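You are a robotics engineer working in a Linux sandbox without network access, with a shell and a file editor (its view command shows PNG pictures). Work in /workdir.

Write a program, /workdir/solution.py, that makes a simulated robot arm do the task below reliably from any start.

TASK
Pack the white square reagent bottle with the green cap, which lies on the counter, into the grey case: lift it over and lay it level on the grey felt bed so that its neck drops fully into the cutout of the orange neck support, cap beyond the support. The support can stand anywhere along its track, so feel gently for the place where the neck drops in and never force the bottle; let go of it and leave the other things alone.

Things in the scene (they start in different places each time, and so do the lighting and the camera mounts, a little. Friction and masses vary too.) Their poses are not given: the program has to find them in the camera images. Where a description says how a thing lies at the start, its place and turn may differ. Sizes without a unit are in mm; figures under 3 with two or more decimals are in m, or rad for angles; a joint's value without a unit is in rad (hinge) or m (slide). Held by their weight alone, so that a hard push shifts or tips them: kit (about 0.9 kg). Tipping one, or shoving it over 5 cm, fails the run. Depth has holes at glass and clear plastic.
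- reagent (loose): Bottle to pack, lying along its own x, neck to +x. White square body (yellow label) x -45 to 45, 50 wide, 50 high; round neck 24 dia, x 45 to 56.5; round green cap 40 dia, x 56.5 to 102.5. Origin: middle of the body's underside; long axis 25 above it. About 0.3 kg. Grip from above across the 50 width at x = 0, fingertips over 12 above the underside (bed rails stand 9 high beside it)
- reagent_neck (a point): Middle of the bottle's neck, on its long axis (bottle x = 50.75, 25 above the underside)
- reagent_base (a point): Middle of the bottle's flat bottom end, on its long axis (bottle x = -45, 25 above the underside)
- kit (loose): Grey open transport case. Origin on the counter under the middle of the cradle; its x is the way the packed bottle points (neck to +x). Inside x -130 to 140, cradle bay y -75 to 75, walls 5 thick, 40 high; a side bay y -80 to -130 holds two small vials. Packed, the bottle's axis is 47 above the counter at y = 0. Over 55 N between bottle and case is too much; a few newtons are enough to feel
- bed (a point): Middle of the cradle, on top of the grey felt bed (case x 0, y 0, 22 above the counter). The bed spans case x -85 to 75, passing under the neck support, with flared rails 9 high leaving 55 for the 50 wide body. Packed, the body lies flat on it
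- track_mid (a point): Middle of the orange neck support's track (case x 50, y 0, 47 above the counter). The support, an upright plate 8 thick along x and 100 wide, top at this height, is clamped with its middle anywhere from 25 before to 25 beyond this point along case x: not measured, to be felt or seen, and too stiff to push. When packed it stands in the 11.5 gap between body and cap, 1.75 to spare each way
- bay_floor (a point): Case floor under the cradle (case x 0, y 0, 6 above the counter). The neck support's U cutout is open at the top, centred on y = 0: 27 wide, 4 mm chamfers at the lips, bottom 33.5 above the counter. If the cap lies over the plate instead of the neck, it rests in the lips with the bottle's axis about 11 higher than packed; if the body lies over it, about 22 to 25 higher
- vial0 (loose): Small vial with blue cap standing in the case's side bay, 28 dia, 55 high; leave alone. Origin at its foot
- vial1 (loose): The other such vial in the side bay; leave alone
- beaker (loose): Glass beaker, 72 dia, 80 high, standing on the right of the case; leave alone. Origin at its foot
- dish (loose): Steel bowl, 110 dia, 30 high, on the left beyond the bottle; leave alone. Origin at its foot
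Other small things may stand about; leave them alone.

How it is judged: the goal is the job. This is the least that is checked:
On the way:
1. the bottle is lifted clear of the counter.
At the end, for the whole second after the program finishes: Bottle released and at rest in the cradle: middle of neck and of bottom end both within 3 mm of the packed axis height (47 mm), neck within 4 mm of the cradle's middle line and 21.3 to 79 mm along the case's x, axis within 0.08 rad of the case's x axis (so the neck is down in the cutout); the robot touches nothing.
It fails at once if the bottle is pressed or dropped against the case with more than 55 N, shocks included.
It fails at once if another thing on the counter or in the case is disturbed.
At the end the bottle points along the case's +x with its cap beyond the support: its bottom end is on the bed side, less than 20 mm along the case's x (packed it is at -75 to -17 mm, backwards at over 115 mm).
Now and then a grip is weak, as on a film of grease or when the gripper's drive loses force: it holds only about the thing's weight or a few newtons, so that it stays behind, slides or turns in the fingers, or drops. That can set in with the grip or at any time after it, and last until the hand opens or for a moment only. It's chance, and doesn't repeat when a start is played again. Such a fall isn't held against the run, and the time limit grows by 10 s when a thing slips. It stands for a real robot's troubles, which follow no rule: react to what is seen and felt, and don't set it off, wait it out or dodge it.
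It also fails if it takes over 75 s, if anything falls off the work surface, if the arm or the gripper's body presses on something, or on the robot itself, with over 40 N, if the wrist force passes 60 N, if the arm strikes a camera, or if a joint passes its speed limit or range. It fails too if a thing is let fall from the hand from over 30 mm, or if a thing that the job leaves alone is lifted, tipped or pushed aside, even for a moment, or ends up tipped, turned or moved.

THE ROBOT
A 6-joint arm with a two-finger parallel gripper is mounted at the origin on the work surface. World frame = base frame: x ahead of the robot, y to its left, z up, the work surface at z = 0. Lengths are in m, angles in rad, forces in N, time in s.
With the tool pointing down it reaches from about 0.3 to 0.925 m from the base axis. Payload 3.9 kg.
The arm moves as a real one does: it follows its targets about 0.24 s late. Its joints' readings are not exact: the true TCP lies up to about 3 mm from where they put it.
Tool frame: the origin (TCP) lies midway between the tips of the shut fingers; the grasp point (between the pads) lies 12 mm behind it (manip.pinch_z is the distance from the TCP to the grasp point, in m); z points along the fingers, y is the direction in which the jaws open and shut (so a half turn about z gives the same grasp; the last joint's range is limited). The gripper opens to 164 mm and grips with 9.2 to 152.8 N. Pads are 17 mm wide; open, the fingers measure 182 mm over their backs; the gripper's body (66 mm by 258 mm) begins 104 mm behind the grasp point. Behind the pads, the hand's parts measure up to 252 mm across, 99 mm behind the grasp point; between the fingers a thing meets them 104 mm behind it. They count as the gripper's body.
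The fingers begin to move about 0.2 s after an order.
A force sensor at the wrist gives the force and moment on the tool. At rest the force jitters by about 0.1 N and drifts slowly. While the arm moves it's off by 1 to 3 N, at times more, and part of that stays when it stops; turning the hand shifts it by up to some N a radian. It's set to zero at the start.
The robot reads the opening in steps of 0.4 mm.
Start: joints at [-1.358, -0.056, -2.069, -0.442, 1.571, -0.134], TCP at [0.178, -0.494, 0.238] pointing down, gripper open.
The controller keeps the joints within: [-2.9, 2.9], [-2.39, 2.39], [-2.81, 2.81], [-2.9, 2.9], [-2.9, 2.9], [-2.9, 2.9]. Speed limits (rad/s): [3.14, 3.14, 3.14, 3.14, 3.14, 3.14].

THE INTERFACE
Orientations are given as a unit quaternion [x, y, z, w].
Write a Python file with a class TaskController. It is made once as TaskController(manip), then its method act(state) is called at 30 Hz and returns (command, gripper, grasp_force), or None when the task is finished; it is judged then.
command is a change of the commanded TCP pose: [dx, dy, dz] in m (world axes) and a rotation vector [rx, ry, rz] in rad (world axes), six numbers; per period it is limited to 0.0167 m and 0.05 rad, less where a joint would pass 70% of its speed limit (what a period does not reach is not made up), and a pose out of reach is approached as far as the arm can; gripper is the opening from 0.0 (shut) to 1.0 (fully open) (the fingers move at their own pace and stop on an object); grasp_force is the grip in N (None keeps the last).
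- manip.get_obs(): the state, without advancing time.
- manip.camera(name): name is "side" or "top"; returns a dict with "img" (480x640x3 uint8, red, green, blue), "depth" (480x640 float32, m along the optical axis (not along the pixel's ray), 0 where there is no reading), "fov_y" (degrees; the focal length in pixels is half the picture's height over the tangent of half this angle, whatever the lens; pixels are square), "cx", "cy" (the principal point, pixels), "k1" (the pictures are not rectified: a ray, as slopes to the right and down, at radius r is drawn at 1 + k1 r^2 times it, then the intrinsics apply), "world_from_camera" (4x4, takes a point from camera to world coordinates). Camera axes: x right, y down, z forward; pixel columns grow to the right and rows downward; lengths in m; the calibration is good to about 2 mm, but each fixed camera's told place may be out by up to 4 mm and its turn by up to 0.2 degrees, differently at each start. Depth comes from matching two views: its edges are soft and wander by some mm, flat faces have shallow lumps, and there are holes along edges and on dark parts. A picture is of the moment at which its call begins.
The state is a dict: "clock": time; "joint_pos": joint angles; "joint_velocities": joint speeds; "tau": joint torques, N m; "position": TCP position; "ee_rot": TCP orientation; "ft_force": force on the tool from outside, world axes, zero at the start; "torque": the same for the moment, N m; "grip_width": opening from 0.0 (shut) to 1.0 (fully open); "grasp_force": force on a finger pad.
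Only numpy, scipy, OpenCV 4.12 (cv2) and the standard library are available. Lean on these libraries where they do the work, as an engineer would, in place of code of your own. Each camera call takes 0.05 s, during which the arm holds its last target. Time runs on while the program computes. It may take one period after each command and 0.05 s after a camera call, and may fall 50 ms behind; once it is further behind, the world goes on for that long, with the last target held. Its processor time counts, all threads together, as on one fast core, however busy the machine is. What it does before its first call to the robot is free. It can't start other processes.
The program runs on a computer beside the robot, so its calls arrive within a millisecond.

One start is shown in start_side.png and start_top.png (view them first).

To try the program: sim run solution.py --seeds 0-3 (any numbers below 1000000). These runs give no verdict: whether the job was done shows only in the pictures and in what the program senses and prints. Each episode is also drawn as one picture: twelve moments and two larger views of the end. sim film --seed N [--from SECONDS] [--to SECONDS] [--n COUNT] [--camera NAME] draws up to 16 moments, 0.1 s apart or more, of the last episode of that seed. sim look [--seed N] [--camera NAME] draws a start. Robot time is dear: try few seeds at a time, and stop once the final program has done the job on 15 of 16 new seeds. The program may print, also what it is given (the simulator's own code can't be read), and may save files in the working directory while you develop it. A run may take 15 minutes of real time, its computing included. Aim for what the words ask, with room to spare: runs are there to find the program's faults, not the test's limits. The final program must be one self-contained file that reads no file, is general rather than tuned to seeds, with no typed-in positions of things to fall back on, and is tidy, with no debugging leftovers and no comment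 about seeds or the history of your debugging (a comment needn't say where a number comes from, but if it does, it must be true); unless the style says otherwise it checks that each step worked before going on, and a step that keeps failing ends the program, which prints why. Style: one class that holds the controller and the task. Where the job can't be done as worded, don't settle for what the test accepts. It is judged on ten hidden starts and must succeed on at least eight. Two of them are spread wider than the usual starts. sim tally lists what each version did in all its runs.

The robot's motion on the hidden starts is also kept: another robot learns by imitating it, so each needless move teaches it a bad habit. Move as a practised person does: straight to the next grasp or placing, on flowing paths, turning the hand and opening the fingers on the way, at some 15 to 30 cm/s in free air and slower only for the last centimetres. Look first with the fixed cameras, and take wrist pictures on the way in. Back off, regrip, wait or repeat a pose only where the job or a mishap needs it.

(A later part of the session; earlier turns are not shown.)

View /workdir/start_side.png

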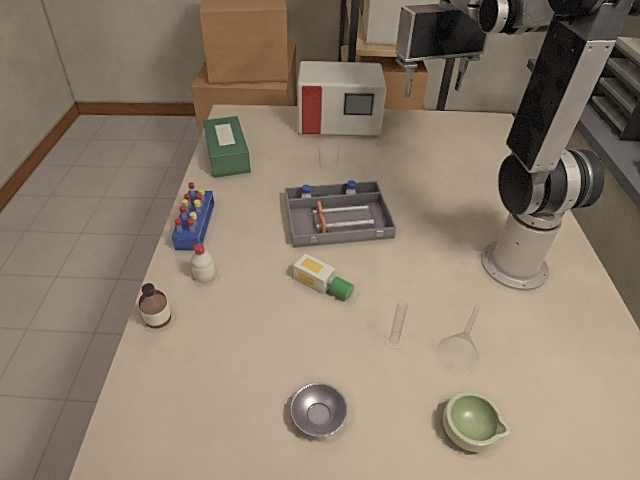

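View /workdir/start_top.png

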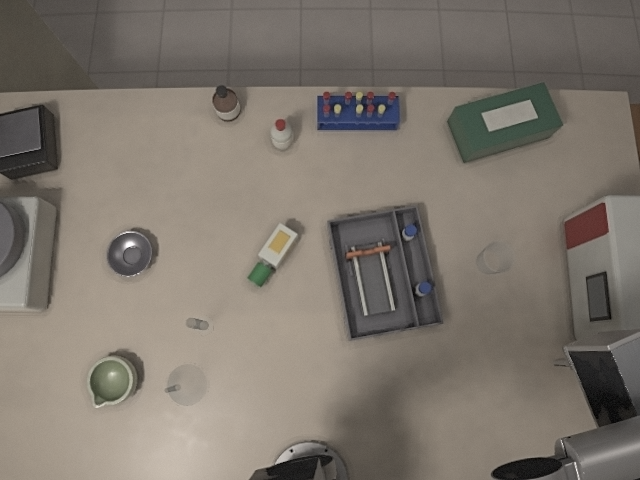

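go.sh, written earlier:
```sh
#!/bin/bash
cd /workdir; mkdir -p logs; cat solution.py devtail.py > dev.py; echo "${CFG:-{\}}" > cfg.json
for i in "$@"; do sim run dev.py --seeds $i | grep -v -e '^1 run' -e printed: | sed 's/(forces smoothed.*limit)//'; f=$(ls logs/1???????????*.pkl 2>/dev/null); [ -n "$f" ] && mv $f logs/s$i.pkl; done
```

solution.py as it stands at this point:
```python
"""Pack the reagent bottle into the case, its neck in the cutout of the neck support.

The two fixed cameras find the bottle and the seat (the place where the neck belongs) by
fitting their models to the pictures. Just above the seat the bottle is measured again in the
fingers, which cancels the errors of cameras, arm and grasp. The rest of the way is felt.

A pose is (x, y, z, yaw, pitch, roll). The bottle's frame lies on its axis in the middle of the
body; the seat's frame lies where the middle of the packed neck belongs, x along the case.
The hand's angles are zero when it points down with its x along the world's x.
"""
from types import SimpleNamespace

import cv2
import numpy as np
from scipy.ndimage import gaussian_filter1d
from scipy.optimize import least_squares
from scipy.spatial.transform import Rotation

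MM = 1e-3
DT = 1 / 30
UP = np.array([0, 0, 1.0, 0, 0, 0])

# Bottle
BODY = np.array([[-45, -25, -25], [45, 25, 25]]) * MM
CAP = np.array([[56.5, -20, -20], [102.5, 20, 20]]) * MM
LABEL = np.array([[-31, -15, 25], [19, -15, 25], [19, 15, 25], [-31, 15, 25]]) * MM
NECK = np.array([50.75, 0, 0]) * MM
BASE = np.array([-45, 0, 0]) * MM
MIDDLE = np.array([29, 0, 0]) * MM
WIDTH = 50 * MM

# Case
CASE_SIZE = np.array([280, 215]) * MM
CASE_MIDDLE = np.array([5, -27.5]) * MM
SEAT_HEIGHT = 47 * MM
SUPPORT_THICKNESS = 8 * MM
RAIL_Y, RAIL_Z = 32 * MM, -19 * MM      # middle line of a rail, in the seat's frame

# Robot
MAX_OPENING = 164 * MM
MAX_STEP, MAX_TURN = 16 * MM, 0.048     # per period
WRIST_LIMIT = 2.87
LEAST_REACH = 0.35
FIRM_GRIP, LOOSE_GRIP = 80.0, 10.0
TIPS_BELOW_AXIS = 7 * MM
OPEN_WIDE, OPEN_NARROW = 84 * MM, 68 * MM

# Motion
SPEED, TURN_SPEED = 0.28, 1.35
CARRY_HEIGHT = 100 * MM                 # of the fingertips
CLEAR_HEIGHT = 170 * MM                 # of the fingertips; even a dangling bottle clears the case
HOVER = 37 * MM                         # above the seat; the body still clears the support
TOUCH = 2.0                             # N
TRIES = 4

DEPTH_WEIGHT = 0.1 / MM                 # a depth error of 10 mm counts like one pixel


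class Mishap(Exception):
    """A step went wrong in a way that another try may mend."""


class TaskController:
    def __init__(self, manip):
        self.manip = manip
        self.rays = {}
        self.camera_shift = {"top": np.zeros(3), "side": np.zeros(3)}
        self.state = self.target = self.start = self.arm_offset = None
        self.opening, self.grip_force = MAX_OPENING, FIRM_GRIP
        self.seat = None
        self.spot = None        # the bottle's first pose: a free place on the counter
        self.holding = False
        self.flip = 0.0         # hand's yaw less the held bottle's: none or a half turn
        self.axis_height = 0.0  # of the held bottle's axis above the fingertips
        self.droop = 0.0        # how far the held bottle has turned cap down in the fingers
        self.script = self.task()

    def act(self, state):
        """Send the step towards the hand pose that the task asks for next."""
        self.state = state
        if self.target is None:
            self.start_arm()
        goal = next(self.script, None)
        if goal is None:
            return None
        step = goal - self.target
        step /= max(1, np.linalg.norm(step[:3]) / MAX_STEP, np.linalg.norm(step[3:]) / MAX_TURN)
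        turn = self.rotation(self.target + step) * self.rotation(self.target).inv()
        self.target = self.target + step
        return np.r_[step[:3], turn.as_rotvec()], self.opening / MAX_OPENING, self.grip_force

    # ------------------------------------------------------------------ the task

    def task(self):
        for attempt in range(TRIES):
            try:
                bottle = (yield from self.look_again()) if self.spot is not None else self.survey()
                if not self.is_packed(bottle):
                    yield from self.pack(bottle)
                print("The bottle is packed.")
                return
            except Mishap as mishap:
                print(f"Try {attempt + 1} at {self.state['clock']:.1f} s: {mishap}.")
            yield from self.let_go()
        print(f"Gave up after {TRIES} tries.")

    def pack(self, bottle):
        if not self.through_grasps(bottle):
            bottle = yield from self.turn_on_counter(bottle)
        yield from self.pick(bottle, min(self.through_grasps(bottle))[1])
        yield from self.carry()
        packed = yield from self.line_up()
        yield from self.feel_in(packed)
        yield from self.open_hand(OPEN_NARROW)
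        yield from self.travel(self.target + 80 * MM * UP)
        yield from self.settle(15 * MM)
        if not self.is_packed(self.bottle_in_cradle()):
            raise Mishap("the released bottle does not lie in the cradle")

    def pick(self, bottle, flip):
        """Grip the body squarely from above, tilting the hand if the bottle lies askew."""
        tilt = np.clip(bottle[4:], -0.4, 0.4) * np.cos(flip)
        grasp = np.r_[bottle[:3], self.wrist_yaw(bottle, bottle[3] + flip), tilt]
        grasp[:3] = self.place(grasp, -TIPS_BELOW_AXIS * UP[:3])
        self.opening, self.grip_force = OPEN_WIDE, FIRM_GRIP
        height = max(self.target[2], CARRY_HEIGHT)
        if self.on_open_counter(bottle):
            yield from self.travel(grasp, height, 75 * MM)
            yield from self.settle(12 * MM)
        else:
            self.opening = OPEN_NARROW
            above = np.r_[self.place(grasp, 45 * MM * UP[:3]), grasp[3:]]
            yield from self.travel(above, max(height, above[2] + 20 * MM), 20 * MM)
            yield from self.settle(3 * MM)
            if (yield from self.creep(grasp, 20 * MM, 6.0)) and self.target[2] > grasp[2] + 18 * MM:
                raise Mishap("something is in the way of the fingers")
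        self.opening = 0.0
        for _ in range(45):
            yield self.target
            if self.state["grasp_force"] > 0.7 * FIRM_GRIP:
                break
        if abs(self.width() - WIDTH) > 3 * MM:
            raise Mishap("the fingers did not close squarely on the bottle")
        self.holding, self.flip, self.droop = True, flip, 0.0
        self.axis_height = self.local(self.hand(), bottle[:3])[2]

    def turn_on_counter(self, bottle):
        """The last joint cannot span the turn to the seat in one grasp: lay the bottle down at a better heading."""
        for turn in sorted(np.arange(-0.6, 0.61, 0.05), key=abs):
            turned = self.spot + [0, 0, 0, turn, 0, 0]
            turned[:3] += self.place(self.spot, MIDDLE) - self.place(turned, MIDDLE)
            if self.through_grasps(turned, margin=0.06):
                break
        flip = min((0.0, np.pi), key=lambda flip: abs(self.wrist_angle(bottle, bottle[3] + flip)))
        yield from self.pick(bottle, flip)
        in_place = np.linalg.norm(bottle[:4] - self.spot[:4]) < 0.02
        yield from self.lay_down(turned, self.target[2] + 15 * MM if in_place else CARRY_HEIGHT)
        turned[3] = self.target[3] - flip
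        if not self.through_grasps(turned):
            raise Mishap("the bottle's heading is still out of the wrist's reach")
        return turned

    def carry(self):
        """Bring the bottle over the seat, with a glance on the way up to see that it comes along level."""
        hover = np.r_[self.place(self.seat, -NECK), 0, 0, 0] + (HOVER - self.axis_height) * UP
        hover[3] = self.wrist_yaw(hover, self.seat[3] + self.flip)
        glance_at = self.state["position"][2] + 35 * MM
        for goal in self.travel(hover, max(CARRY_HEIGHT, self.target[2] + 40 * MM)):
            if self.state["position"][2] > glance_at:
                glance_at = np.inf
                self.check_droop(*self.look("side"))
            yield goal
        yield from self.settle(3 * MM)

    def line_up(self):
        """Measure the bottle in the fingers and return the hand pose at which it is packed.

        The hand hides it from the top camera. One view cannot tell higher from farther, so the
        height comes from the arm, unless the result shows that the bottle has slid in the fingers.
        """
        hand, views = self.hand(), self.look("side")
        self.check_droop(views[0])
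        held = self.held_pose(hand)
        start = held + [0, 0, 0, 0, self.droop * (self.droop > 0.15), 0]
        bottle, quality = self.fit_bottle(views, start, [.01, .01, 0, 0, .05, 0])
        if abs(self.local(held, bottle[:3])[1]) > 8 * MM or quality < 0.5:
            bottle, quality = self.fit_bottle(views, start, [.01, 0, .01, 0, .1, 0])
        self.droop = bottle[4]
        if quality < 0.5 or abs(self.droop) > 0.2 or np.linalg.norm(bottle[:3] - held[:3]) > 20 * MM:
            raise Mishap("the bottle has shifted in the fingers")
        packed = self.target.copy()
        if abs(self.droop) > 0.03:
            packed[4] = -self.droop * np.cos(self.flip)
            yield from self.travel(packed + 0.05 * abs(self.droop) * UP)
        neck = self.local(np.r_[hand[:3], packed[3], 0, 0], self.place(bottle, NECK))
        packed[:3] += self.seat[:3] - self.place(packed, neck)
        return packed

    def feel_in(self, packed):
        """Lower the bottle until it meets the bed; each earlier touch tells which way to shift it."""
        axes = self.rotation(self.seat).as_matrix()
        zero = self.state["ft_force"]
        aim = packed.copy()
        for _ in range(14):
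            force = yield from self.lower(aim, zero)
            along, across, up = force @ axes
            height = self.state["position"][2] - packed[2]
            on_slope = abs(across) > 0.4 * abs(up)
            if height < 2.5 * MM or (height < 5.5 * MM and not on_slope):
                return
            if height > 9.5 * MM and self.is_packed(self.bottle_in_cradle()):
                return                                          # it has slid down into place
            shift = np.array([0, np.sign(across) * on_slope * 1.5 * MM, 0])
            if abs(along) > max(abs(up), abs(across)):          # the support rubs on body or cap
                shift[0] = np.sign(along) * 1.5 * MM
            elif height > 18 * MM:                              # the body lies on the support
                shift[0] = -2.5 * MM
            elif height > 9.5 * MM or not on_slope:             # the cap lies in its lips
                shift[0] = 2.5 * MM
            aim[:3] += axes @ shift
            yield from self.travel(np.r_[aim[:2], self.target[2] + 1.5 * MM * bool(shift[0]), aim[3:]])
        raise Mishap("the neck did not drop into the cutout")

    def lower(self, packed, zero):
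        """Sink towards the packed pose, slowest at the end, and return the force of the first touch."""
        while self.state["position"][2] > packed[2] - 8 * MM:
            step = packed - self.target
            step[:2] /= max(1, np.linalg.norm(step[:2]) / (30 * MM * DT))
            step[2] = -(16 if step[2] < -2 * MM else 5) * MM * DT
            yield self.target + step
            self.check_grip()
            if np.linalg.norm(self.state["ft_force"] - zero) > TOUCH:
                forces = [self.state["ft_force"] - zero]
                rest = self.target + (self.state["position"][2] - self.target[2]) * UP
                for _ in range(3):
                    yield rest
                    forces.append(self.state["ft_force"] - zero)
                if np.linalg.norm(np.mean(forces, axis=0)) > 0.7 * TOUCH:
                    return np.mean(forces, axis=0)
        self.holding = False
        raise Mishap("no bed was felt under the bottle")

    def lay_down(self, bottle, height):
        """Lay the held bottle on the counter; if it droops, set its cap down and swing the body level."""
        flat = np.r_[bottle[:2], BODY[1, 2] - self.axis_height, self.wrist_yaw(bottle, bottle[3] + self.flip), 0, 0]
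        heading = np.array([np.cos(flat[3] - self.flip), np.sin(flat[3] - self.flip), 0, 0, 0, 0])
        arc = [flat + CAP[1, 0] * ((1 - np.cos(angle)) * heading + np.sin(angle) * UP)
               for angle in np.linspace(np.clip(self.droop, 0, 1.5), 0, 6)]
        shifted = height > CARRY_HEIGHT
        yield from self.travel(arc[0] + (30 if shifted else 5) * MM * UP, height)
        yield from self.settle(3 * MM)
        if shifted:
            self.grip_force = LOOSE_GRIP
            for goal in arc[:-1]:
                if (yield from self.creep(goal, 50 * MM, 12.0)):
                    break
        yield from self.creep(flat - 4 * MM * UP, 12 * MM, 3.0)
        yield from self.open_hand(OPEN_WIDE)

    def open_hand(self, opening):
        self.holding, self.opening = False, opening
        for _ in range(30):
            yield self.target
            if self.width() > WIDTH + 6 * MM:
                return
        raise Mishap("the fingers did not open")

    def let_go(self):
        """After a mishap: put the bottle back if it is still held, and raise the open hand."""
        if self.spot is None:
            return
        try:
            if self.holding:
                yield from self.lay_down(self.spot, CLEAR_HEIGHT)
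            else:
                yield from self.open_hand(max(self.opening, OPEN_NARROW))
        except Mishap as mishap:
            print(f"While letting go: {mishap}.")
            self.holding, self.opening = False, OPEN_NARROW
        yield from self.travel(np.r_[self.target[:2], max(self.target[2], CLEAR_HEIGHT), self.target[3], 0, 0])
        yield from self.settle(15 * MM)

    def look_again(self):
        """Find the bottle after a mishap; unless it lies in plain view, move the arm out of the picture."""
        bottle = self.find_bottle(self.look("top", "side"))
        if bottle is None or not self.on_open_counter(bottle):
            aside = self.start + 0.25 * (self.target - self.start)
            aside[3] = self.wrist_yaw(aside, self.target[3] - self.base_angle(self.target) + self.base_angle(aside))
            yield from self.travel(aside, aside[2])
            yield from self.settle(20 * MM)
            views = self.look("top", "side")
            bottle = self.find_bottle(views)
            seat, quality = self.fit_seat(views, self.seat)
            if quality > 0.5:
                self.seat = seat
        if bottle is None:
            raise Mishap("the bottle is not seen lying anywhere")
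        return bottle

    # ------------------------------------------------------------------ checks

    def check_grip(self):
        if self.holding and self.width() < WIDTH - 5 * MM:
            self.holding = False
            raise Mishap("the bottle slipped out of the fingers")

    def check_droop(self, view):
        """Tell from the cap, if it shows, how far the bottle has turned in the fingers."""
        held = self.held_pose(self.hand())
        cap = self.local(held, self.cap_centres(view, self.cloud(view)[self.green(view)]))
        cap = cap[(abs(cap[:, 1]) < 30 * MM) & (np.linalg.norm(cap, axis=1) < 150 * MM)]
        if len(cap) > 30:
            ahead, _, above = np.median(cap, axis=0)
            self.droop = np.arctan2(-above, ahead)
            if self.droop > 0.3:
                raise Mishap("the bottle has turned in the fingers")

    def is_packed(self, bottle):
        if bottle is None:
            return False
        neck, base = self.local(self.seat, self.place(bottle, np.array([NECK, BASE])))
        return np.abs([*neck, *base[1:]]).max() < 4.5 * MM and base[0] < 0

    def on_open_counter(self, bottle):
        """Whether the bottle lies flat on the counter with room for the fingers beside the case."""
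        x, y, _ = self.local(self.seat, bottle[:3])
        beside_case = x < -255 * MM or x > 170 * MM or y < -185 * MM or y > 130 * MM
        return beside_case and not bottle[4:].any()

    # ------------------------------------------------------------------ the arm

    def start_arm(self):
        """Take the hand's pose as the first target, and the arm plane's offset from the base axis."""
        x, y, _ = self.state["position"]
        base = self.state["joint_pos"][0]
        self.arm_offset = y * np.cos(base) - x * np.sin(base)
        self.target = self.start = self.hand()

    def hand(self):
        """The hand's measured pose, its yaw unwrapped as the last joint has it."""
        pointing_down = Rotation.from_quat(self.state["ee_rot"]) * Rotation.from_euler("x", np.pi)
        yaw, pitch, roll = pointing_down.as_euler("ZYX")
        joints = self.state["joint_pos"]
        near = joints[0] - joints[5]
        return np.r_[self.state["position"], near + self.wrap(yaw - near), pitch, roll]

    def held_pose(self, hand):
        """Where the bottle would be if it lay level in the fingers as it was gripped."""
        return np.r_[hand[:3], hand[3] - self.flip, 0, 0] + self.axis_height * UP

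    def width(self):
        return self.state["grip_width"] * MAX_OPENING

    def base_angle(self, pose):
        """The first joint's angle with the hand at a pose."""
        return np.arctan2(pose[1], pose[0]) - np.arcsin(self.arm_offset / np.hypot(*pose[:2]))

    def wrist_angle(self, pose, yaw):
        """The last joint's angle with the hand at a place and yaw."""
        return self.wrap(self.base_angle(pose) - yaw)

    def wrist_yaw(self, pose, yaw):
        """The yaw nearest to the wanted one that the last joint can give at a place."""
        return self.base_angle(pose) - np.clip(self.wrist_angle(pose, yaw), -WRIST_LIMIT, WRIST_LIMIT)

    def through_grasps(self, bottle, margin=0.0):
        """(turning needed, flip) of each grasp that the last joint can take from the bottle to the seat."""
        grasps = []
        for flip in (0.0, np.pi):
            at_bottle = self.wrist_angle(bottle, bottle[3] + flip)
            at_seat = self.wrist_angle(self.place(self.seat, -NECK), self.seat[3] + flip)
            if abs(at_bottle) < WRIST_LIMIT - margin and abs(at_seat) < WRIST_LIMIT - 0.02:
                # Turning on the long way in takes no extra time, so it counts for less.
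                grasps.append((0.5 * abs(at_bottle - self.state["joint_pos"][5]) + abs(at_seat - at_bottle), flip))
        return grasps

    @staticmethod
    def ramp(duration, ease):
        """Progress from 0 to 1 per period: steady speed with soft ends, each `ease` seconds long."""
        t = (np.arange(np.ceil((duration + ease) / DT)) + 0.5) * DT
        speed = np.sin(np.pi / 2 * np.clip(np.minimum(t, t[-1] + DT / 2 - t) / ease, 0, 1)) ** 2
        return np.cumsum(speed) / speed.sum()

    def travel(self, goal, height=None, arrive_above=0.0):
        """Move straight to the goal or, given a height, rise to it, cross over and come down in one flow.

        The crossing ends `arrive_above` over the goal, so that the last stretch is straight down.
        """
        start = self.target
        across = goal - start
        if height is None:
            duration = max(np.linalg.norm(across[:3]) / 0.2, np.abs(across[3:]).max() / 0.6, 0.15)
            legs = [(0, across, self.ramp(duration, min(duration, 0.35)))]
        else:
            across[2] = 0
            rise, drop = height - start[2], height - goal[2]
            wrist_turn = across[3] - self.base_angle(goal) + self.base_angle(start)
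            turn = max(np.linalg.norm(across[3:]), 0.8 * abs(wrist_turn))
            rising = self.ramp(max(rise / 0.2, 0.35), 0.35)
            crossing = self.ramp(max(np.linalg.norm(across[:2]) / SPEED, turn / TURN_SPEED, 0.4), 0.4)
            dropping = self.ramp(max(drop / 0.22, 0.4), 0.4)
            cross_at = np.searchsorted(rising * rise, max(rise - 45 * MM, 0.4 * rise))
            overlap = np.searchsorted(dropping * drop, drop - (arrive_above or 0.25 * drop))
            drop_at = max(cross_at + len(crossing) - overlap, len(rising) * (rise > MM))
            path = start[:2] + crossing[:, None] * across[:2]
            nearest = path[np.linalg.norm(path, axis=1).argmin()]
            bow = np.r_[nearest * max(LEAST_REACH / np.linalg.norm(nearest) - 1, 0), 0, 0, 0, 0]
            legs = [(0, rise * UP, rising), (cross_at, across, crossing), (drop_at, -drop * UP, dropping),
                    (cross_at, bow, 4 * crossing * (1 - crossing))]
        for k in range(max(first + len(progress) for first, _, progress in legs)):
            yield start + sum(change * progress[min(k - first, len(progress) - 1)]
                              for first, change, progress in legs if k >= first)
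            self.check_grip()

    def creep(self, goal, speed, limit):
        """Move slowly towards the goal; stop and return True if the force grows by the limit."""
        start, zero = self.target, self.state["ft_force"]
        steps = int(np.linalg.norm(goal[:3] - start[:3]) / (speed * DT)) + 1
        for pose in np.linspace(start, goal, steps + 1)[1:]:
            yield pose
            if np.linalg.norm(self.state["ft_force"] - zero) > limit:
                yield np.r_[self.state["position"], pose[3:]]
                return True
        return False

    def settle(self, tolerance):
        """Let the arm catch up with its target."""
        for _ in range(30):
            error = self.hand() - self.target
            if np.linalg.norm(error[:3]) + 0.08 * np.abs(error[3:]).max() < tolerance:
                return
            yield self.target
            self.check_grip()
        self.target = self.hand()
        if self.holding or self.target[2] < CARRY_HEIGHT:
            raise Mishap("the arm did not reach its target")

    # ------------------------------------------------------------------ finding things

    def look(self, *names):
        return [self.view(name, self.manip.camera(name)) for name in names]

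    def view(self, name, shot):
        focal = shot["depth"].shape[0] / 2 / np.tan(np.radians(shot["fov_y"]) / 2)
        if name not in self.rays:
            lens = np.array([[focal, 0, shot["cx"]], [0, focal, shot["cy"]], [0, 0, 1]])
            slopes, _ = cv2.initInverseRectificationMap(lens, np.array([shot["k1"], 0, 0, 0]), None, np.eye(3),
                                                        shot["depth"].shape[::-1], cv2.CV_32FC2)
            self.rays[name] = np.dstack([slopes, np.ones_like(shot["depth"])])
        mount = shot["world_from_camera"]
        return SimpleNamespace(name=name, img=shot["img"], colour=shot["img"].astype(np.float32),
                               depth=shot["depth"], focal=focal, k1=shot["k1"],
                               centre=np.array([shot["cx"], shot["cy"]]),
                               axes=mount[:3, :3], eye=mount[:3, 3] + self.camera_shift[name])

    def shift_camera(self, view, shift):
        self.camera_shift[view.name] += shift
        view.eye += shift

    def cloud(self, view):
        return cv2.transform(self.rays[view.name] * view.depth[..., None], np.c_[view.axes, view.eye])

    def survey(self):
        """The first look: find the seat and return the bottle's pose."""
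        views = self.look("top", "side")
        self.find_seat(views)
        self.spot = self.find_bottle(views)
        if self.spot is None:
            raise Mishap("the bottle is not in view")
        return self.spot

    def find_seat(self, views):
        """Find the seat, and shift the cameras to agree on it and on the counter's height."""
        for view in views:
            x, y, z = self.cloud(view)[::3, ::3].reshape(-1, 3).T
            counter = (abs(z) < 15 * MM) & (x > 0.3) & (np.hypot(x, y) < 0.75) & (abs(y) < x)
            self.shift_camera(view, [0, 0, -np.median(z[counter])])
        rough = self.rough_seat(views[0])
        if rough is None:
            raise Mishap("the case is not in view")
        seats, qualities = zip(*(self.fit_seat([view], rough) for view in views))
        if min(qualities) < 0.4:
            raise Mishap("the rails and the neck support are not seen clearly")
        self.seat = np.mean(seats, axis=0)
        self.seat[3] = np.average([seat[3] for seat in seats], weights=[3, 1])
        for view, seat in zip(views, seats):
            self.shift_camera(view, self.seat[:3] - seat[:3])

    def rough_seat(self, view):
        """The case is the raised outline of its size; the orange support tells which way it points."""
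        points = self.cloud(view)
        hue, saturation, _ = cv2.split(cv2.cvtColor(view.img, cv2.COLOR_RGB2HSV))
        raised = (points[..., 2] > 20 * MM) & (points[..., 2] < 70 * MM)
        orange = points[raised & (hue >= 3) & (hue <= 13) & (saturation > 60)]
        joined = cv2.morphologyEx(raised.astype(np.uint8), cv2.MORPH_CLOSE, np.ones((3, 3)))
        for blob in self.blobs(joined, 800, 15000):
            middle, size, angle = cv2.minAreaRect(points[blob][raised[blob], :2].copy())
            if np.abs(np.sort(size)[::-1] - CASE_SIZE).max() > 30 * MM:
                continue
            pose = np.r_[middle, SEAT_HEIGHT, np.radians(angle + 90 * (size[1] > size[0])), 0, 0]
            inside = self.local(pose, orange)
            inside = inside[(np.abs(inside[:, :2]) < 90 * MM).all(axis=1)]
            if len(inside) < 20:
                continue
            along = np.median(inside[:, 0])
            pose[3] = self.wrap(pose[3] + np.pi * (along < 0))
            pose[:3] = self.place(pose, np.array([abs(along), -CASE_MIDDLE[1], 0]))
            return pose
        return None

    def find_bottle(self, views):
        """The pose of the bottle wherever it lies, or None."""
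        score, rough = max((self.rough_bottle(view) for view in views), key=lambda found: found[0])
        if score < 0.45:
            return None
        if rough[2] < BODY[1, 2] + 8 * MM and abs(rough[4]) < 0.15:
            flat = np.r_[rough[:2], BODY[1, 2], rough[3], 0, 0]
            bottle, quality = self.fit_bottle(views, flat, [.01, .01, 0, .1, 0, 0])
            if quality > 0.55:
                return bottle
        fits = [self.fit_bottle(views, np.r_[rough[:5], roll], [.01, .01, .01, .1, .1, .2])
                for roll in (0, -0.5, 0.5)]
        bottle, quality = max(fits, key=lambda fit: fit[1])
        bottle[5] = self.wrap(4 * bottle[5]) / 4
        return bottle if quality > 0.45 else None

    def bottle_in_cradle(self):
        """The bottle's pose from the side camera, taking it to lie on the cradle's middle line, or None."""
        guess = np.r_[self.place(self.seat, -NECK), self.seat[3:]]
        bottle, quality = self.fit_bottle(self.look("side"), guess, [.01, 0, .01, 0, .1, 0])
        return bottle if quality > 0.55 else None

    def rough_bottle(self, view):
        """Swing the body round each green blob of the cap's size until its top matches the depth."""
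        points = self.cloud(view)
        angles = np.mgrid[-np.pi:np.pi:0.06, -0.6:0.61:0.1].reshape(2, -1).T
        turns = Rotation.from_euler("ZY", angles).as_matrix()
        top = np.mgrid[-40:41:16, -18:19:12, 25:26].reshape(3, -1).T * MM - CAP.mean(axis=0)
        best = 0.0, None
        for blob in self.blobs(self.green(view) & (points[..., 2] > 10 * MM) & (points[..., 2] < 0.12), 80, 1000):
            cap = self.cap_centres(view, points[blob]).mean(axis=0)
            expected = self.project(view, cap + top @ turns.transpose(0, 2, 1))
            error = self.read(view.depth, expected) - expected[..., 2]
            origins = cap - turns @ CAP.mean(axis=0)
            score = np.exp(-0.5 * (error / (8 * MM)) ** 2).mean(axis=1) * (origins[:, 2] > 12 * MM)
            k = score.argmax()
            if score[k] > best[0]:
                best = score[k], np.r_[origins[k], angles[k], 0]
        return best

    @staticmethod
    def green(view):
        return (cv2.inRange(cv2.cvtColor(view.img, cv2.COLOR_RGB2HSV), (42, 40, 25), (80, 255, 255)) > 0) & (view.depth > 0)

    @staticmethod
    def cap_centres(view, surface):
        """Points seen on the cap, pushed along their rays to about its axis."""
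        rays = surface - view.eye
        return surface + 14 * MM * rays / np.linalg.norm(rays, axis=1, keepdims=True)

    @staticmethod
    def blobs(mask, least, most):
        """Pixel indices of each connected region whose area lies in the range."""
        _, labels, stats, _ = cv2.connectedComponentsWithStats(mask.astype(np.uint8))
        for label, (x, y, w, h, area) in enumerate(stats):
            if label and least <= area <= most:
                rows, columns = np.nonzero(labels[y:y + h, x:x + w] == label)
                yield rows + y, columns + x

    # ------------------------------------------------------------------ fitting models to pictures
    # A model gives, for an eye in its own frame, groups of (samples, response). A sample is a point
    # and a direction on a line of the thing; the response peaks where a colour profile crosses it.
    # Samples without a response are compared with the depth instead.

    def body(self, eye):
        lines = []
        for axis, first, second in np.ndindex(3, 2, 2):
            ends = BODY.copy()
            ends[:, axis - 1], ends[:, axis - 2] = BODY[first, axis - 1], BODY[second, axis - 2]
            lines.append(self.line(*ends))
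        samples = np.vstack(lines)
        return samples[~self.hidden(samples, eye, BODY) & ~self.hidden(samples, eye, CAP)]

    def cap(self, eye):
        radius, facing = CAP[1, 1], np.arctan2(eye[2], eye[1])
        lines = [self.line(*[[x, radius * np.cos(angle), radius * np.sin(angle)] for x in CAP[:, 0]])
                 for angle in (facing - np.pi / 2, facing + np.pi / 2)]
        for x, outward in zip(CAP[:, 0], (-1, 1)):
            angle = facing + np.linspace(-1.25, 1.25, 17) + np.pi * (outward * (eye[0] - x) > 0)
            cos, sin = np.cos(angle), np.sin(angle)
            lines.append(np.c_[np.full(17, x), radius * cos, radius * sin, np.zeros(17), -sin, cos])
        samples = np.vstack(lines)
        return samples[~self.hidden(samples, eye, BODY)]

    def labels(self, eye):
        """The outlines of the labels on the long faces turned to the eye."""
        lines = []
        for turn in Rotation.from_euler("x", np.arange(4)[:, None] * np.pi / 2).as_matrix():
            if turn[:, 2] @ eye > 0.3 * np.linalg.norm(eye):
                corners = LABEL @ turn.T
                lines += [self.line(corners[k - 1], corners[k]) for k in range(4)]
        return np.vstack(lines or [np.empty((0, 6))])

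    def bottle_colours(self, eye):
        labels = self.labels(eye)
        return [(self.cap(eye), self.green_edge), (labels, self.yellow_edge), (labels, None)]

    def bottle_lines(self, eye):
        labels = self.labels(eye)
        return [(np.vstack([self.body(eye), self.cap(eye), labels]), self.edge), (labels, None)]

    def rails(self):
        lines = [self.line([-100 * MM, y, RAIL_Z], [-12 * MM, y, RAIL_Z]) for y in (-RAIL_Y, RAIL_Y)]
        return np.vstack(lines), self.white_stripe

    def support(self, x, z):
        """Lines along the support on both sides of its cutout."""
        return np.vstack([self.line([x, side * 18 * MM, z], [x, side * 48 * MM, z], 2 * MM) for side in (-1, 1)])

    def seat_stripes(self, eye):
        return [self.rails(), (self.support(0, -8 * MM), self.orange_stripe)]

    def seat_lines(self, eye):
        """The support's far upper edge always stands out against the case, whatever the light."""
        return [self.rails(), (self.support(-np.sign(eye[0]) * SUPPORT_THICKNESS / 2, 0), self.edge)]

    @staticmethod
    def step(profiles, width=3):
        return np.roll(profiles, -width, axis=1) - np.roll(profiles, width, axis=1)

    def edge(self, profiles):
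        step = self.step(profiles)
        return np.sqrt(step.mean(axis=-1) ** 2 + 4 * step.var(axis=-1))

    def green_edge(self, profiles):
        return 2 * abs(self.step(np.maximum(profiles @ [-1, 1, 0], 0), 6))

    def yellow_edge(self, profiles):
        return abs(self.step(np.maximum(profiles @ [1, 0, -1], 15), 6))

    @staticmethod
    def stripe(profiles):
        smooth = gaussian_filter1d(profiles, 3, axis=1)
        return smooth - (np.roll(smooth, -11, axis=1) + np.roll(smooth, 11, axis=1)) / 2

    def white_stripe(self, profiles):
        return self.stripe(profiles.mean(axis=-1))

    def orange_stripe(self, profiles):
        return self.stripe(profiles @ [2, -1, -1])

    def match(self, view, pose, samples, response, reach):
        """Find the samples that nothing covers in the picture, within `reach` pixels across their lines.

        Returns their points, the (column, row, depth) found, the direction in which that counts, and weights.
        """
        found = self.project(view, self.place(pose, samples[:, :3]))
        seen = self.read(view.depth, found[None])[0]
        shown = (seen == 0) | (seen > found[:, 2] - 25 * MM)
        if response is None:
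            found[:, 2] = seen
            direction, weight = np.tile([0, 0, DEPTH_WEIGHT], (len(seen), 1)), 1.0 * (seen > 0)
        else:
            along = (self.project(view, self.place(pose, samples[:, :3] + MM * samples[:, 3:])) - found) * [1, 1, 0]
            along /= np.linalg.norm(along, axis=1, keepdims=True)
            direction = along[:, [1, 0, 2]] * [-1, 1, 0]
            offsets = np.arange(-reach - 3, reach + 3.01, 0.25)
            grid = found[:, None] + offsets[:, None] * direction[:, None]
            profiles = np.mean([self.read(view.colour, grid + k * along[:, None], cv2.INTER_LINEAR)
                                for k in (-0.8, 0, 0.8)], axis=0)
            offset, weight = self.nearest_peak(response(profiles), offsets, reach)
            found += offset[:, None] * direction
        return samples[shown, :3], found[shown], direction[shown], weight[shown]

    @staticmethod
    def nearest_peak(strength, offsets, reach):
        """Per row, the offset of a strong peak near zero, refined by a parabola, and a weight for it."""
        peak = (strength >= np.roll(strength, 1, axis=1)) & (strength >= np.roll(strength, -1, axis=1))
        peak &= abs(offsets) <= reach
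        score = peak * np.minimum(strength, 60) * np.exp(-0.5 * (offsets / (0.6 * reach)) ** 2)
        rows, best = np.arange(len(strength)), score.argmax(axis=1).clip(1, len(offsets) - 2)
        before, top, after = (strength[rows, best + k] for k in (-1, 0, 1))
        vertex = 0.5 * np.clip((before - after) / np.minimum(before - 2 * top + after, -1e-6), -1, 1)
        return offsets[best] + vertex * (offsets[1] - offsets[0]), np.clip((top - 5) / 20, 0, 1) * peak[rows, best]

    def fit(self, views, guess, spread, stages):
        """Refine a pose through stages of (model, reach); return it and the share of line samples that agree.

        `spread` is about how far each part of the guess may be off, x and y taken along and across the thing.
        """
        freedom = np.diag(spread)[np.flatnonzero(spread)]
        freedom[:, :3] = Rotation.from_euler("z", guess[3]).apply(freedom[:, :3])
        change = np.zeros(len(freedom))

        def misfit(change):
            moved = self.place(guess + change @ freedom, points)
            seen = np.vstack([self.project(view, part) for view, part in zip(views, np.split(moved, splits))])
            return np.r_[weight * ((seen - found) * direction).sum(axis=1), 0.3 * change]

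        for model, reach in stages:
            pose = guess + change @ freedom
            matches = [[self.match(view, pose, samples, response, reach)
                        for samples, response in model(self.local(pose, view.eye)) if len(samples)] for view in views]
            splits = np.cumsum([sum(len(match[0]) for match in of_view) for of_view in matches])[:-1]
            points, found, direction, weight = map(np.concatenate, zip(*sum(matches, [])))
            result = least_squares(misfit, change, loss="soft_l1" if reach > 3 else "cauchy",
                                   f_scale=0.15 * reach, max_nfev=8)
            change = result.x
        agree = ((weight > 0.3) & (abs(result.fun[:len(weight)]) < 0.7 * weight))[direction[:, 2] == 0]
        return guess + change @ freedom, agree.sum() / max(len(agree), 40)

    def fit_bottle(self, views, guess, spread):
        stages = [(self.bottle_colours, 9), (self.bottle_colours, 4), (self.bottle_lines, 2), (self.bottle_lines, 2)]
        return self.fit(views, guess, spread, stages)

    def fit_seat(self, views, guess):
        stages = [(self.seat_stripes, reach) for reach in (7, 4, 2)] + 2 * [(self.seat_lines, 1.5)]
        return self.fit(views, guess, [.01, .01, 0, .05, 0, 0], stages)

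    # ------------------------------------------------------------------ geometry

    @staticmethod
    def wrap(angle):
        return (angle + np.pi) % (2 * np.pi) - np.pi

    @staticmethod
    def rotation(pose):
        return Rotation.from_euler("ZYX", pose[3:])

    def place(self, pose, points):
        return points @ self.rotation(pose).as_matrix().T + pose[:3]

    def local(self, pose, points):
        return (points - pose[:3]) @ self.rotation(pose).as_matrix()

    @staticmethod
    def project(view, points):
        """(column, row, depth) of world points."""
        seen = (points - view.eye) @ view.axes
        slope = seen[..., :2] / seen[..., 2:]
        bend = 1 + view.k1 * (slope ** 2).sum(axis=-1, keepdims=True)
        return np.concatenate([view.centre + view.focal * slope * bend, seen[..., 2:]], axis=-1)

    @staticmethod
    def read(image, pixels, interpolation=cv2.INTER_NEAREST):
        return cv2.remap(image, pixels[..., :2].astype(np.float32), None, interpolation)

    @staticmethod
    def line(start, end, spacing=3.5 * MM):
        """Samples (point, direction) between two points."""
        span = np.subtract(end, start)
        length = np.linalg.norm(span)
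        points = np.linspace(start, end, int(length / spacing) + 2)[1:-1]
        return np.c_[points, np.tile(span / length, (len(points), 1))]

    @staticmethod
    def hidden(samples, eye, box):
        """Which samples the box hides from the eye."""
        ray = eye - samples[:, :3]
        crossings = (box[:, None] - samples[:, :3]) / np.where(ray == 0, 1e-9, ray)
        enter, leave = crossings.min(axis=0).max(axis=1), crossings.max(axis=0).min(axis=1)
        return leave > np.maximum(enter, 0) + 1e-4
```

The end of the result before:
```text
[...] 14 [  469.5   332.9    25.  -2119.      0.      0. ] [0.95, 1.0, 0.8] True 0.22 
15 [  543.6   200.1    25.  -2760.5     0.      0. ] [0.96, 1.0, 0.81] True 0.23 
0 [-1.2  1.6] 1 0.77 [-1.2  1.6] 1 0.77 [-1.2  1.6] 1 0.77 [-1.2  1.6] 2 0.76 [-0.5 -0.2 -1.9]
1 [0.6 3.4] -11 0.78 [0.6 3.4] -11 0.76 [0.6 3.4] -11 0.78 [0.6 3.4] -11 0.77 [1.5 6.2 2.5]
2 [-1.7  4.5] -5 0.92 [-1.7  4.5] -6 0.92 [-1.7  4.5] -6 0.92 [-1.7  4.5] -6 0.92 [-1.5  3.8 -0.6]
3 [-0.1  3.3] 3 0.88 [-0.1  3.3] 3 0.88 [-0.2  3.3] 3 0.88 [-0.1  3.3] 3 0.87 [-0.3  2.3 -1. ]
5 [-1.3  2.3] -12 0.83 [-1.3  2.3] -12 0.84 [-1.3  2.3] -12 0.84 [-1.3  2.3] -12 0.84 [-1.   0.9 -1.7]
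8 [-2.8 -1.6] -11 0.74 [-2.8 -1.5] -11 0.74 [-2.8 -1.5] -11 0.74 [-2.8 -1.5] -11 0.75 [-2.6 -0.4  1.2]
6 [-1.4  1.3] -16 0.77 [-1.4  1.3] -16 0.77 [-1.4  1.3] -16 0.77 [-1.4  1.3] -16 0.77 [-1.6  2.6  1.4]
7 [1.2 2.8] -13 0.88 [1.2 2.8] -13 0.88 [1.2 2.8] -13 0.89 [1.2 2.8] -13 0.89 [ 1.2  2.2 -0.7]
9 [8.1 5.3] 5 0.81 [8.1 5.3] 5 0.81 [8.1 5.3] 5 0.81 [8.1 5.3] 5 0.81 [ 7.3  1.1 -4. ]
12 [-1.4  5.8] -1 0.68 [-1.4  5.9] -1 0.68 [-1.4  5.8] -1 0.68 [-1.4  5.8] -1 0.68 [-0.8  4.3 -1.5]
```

```bash
cd /workdir; cat > edit.py <<'E'
s=open('solution.py').read()
def rep(a,b):
    global s
    assert s.count(a)==1,a
    s=s.replace(a,b)
a=s.index("        bottle, quality = self.fit_bottle(views, start, [.01, .01, 0, 0");b=s.index("        self.droop = bottle[4]")
s=s[:a]+'''        bottle, quality = self.fit_bottle(views, start, [.01, .01, .01, 0, .1, 0])
        if abs(bottle[2] - held[2]) < 6 * MM:
            bottle[2] = held[2]
            bottle, quality = self.fit(views, bottle, [.01, .01, 0, 0, .05, 0], [(self.bottle_lines, r) for r in (3, 2, 2)])
'''+s[b:]
rep('''One view cannot tell higher from farther, so the
        height comes from the arm, unless the result shows that the bottle has slid in the fingers.''','''One view hardly tells higher from farther, so the
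        height comes from the arm, unless the bottle has plainly slid in the fingers.''')
rep("if height > 9.5 * MM and self.is_packed","if not on_slope and self.is_packed")
open('solution.py','w').write(s)
E
python3 edit.py
CFG='{"off":[5,0,0]}' ./go.sh 20; CFG='{"off":[-5,2,0]}' ./go.sh 21; CFG='{"off":[0,-5,0]}' ./go.sh 22
```

```text
seed 20: ran (14.3 s, 0.18 s of it while the program computed)
  peaks : {'wrist_N': 7.07, 'joint_speed': 0.24}
      fit 7.3 1 [ 2.2  0.8  2.1  0.  -6.8  0. ] q 0.84 droop -0.01 
      touch 8.5 h 24.8 [-2.1  0.6  8.4]
      fit 8.5 1 [   8.8   -0.    10.6    0.  -211.4    0. ] q 0.35 droop -0.01 
      touch 9.3 h 24.8 [-1.4  1.   6.6]
      fit 9.3 1 [   6.    -0.    11.4    0.  -222.3    0. ] q 0.35 droop -0.01 
      touch 11.8 h 0.3 [-1.6  0.8  6.2]
      fit 12.9 1 [  0.4   0.    0.7   0.  -10.7   0. ] q 0.79 droop -0.01 
    The bottle is packed.
seed 20 drawn, picture: /workdir/pics/film_35_20.png
seed 21: ran (13.54 s, 0.16 s of it while the program computed)
  peaks : {'wrist_N': 6.16, 'joint_speed': 0.43}
      fit 7.6 1 [ 0.1  3.4 -1.1  0.  -7.5  0. ] q 0.90 droop 0.04 
      touch 9.5 h 11.9 [-0.9 -2.3  3.3]
      touch 11.1 h 1.1 [-3.1  0.2  8.4]
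      fit 12.2 1 [-1.8 -0.   0.7  0.   0.3  0. ] q 0.73 droop -0.01 
    The bottle is packed.
seed 21 drawn, picture: /workdir/pics/film_36_21.png
seed 22: ran (15.85 s, 0.18 s of it while the program computed)
  peaks : {'wrist_N': 7.47, 'joint_speed': 0.29}
      fit 7.4 1 [-2.5  2.   1.2  0.  -7.4  0. ] q 0.85 droop -0.02 
      touch 9.6 h 7.4 [-0.8  4.3  7.6]
      touch 10.0 h 7.8 [0.6 0.6 1.7]
      fit 10.0 1 [  0.1   0.    6.7   0.  -62.6   0. ] q 0.67 droop -0.01 
      touch 10.7 h 8.0 [-2.  -0.4  1. ]
      fit 10.7 1 [ 1.4 -0.  11.9  0.   3.4  0. ] q 0.86 droop -0.01 
      touch 11.2 h 10.3 [-2.1 -0.   0.1]
      fit 11.2 1 [  2.8  -0.    7.9   0.  -59.5   0. ] q 0.66 droop -0.01 
      touch 12.1 h 4.9 [-0.9  1.6  2.7]
      touch 13.4 h 0.2 [-1.7  0.8  5.7]
      fit 14.5 1 [ -0.3  -0.    1.6   0.  -12.1   0. ] q 0.81 droop -0.01 
    The bottle is packed.
seed 22 drawn, picture: /workdir/pics/film_37_22.png
```

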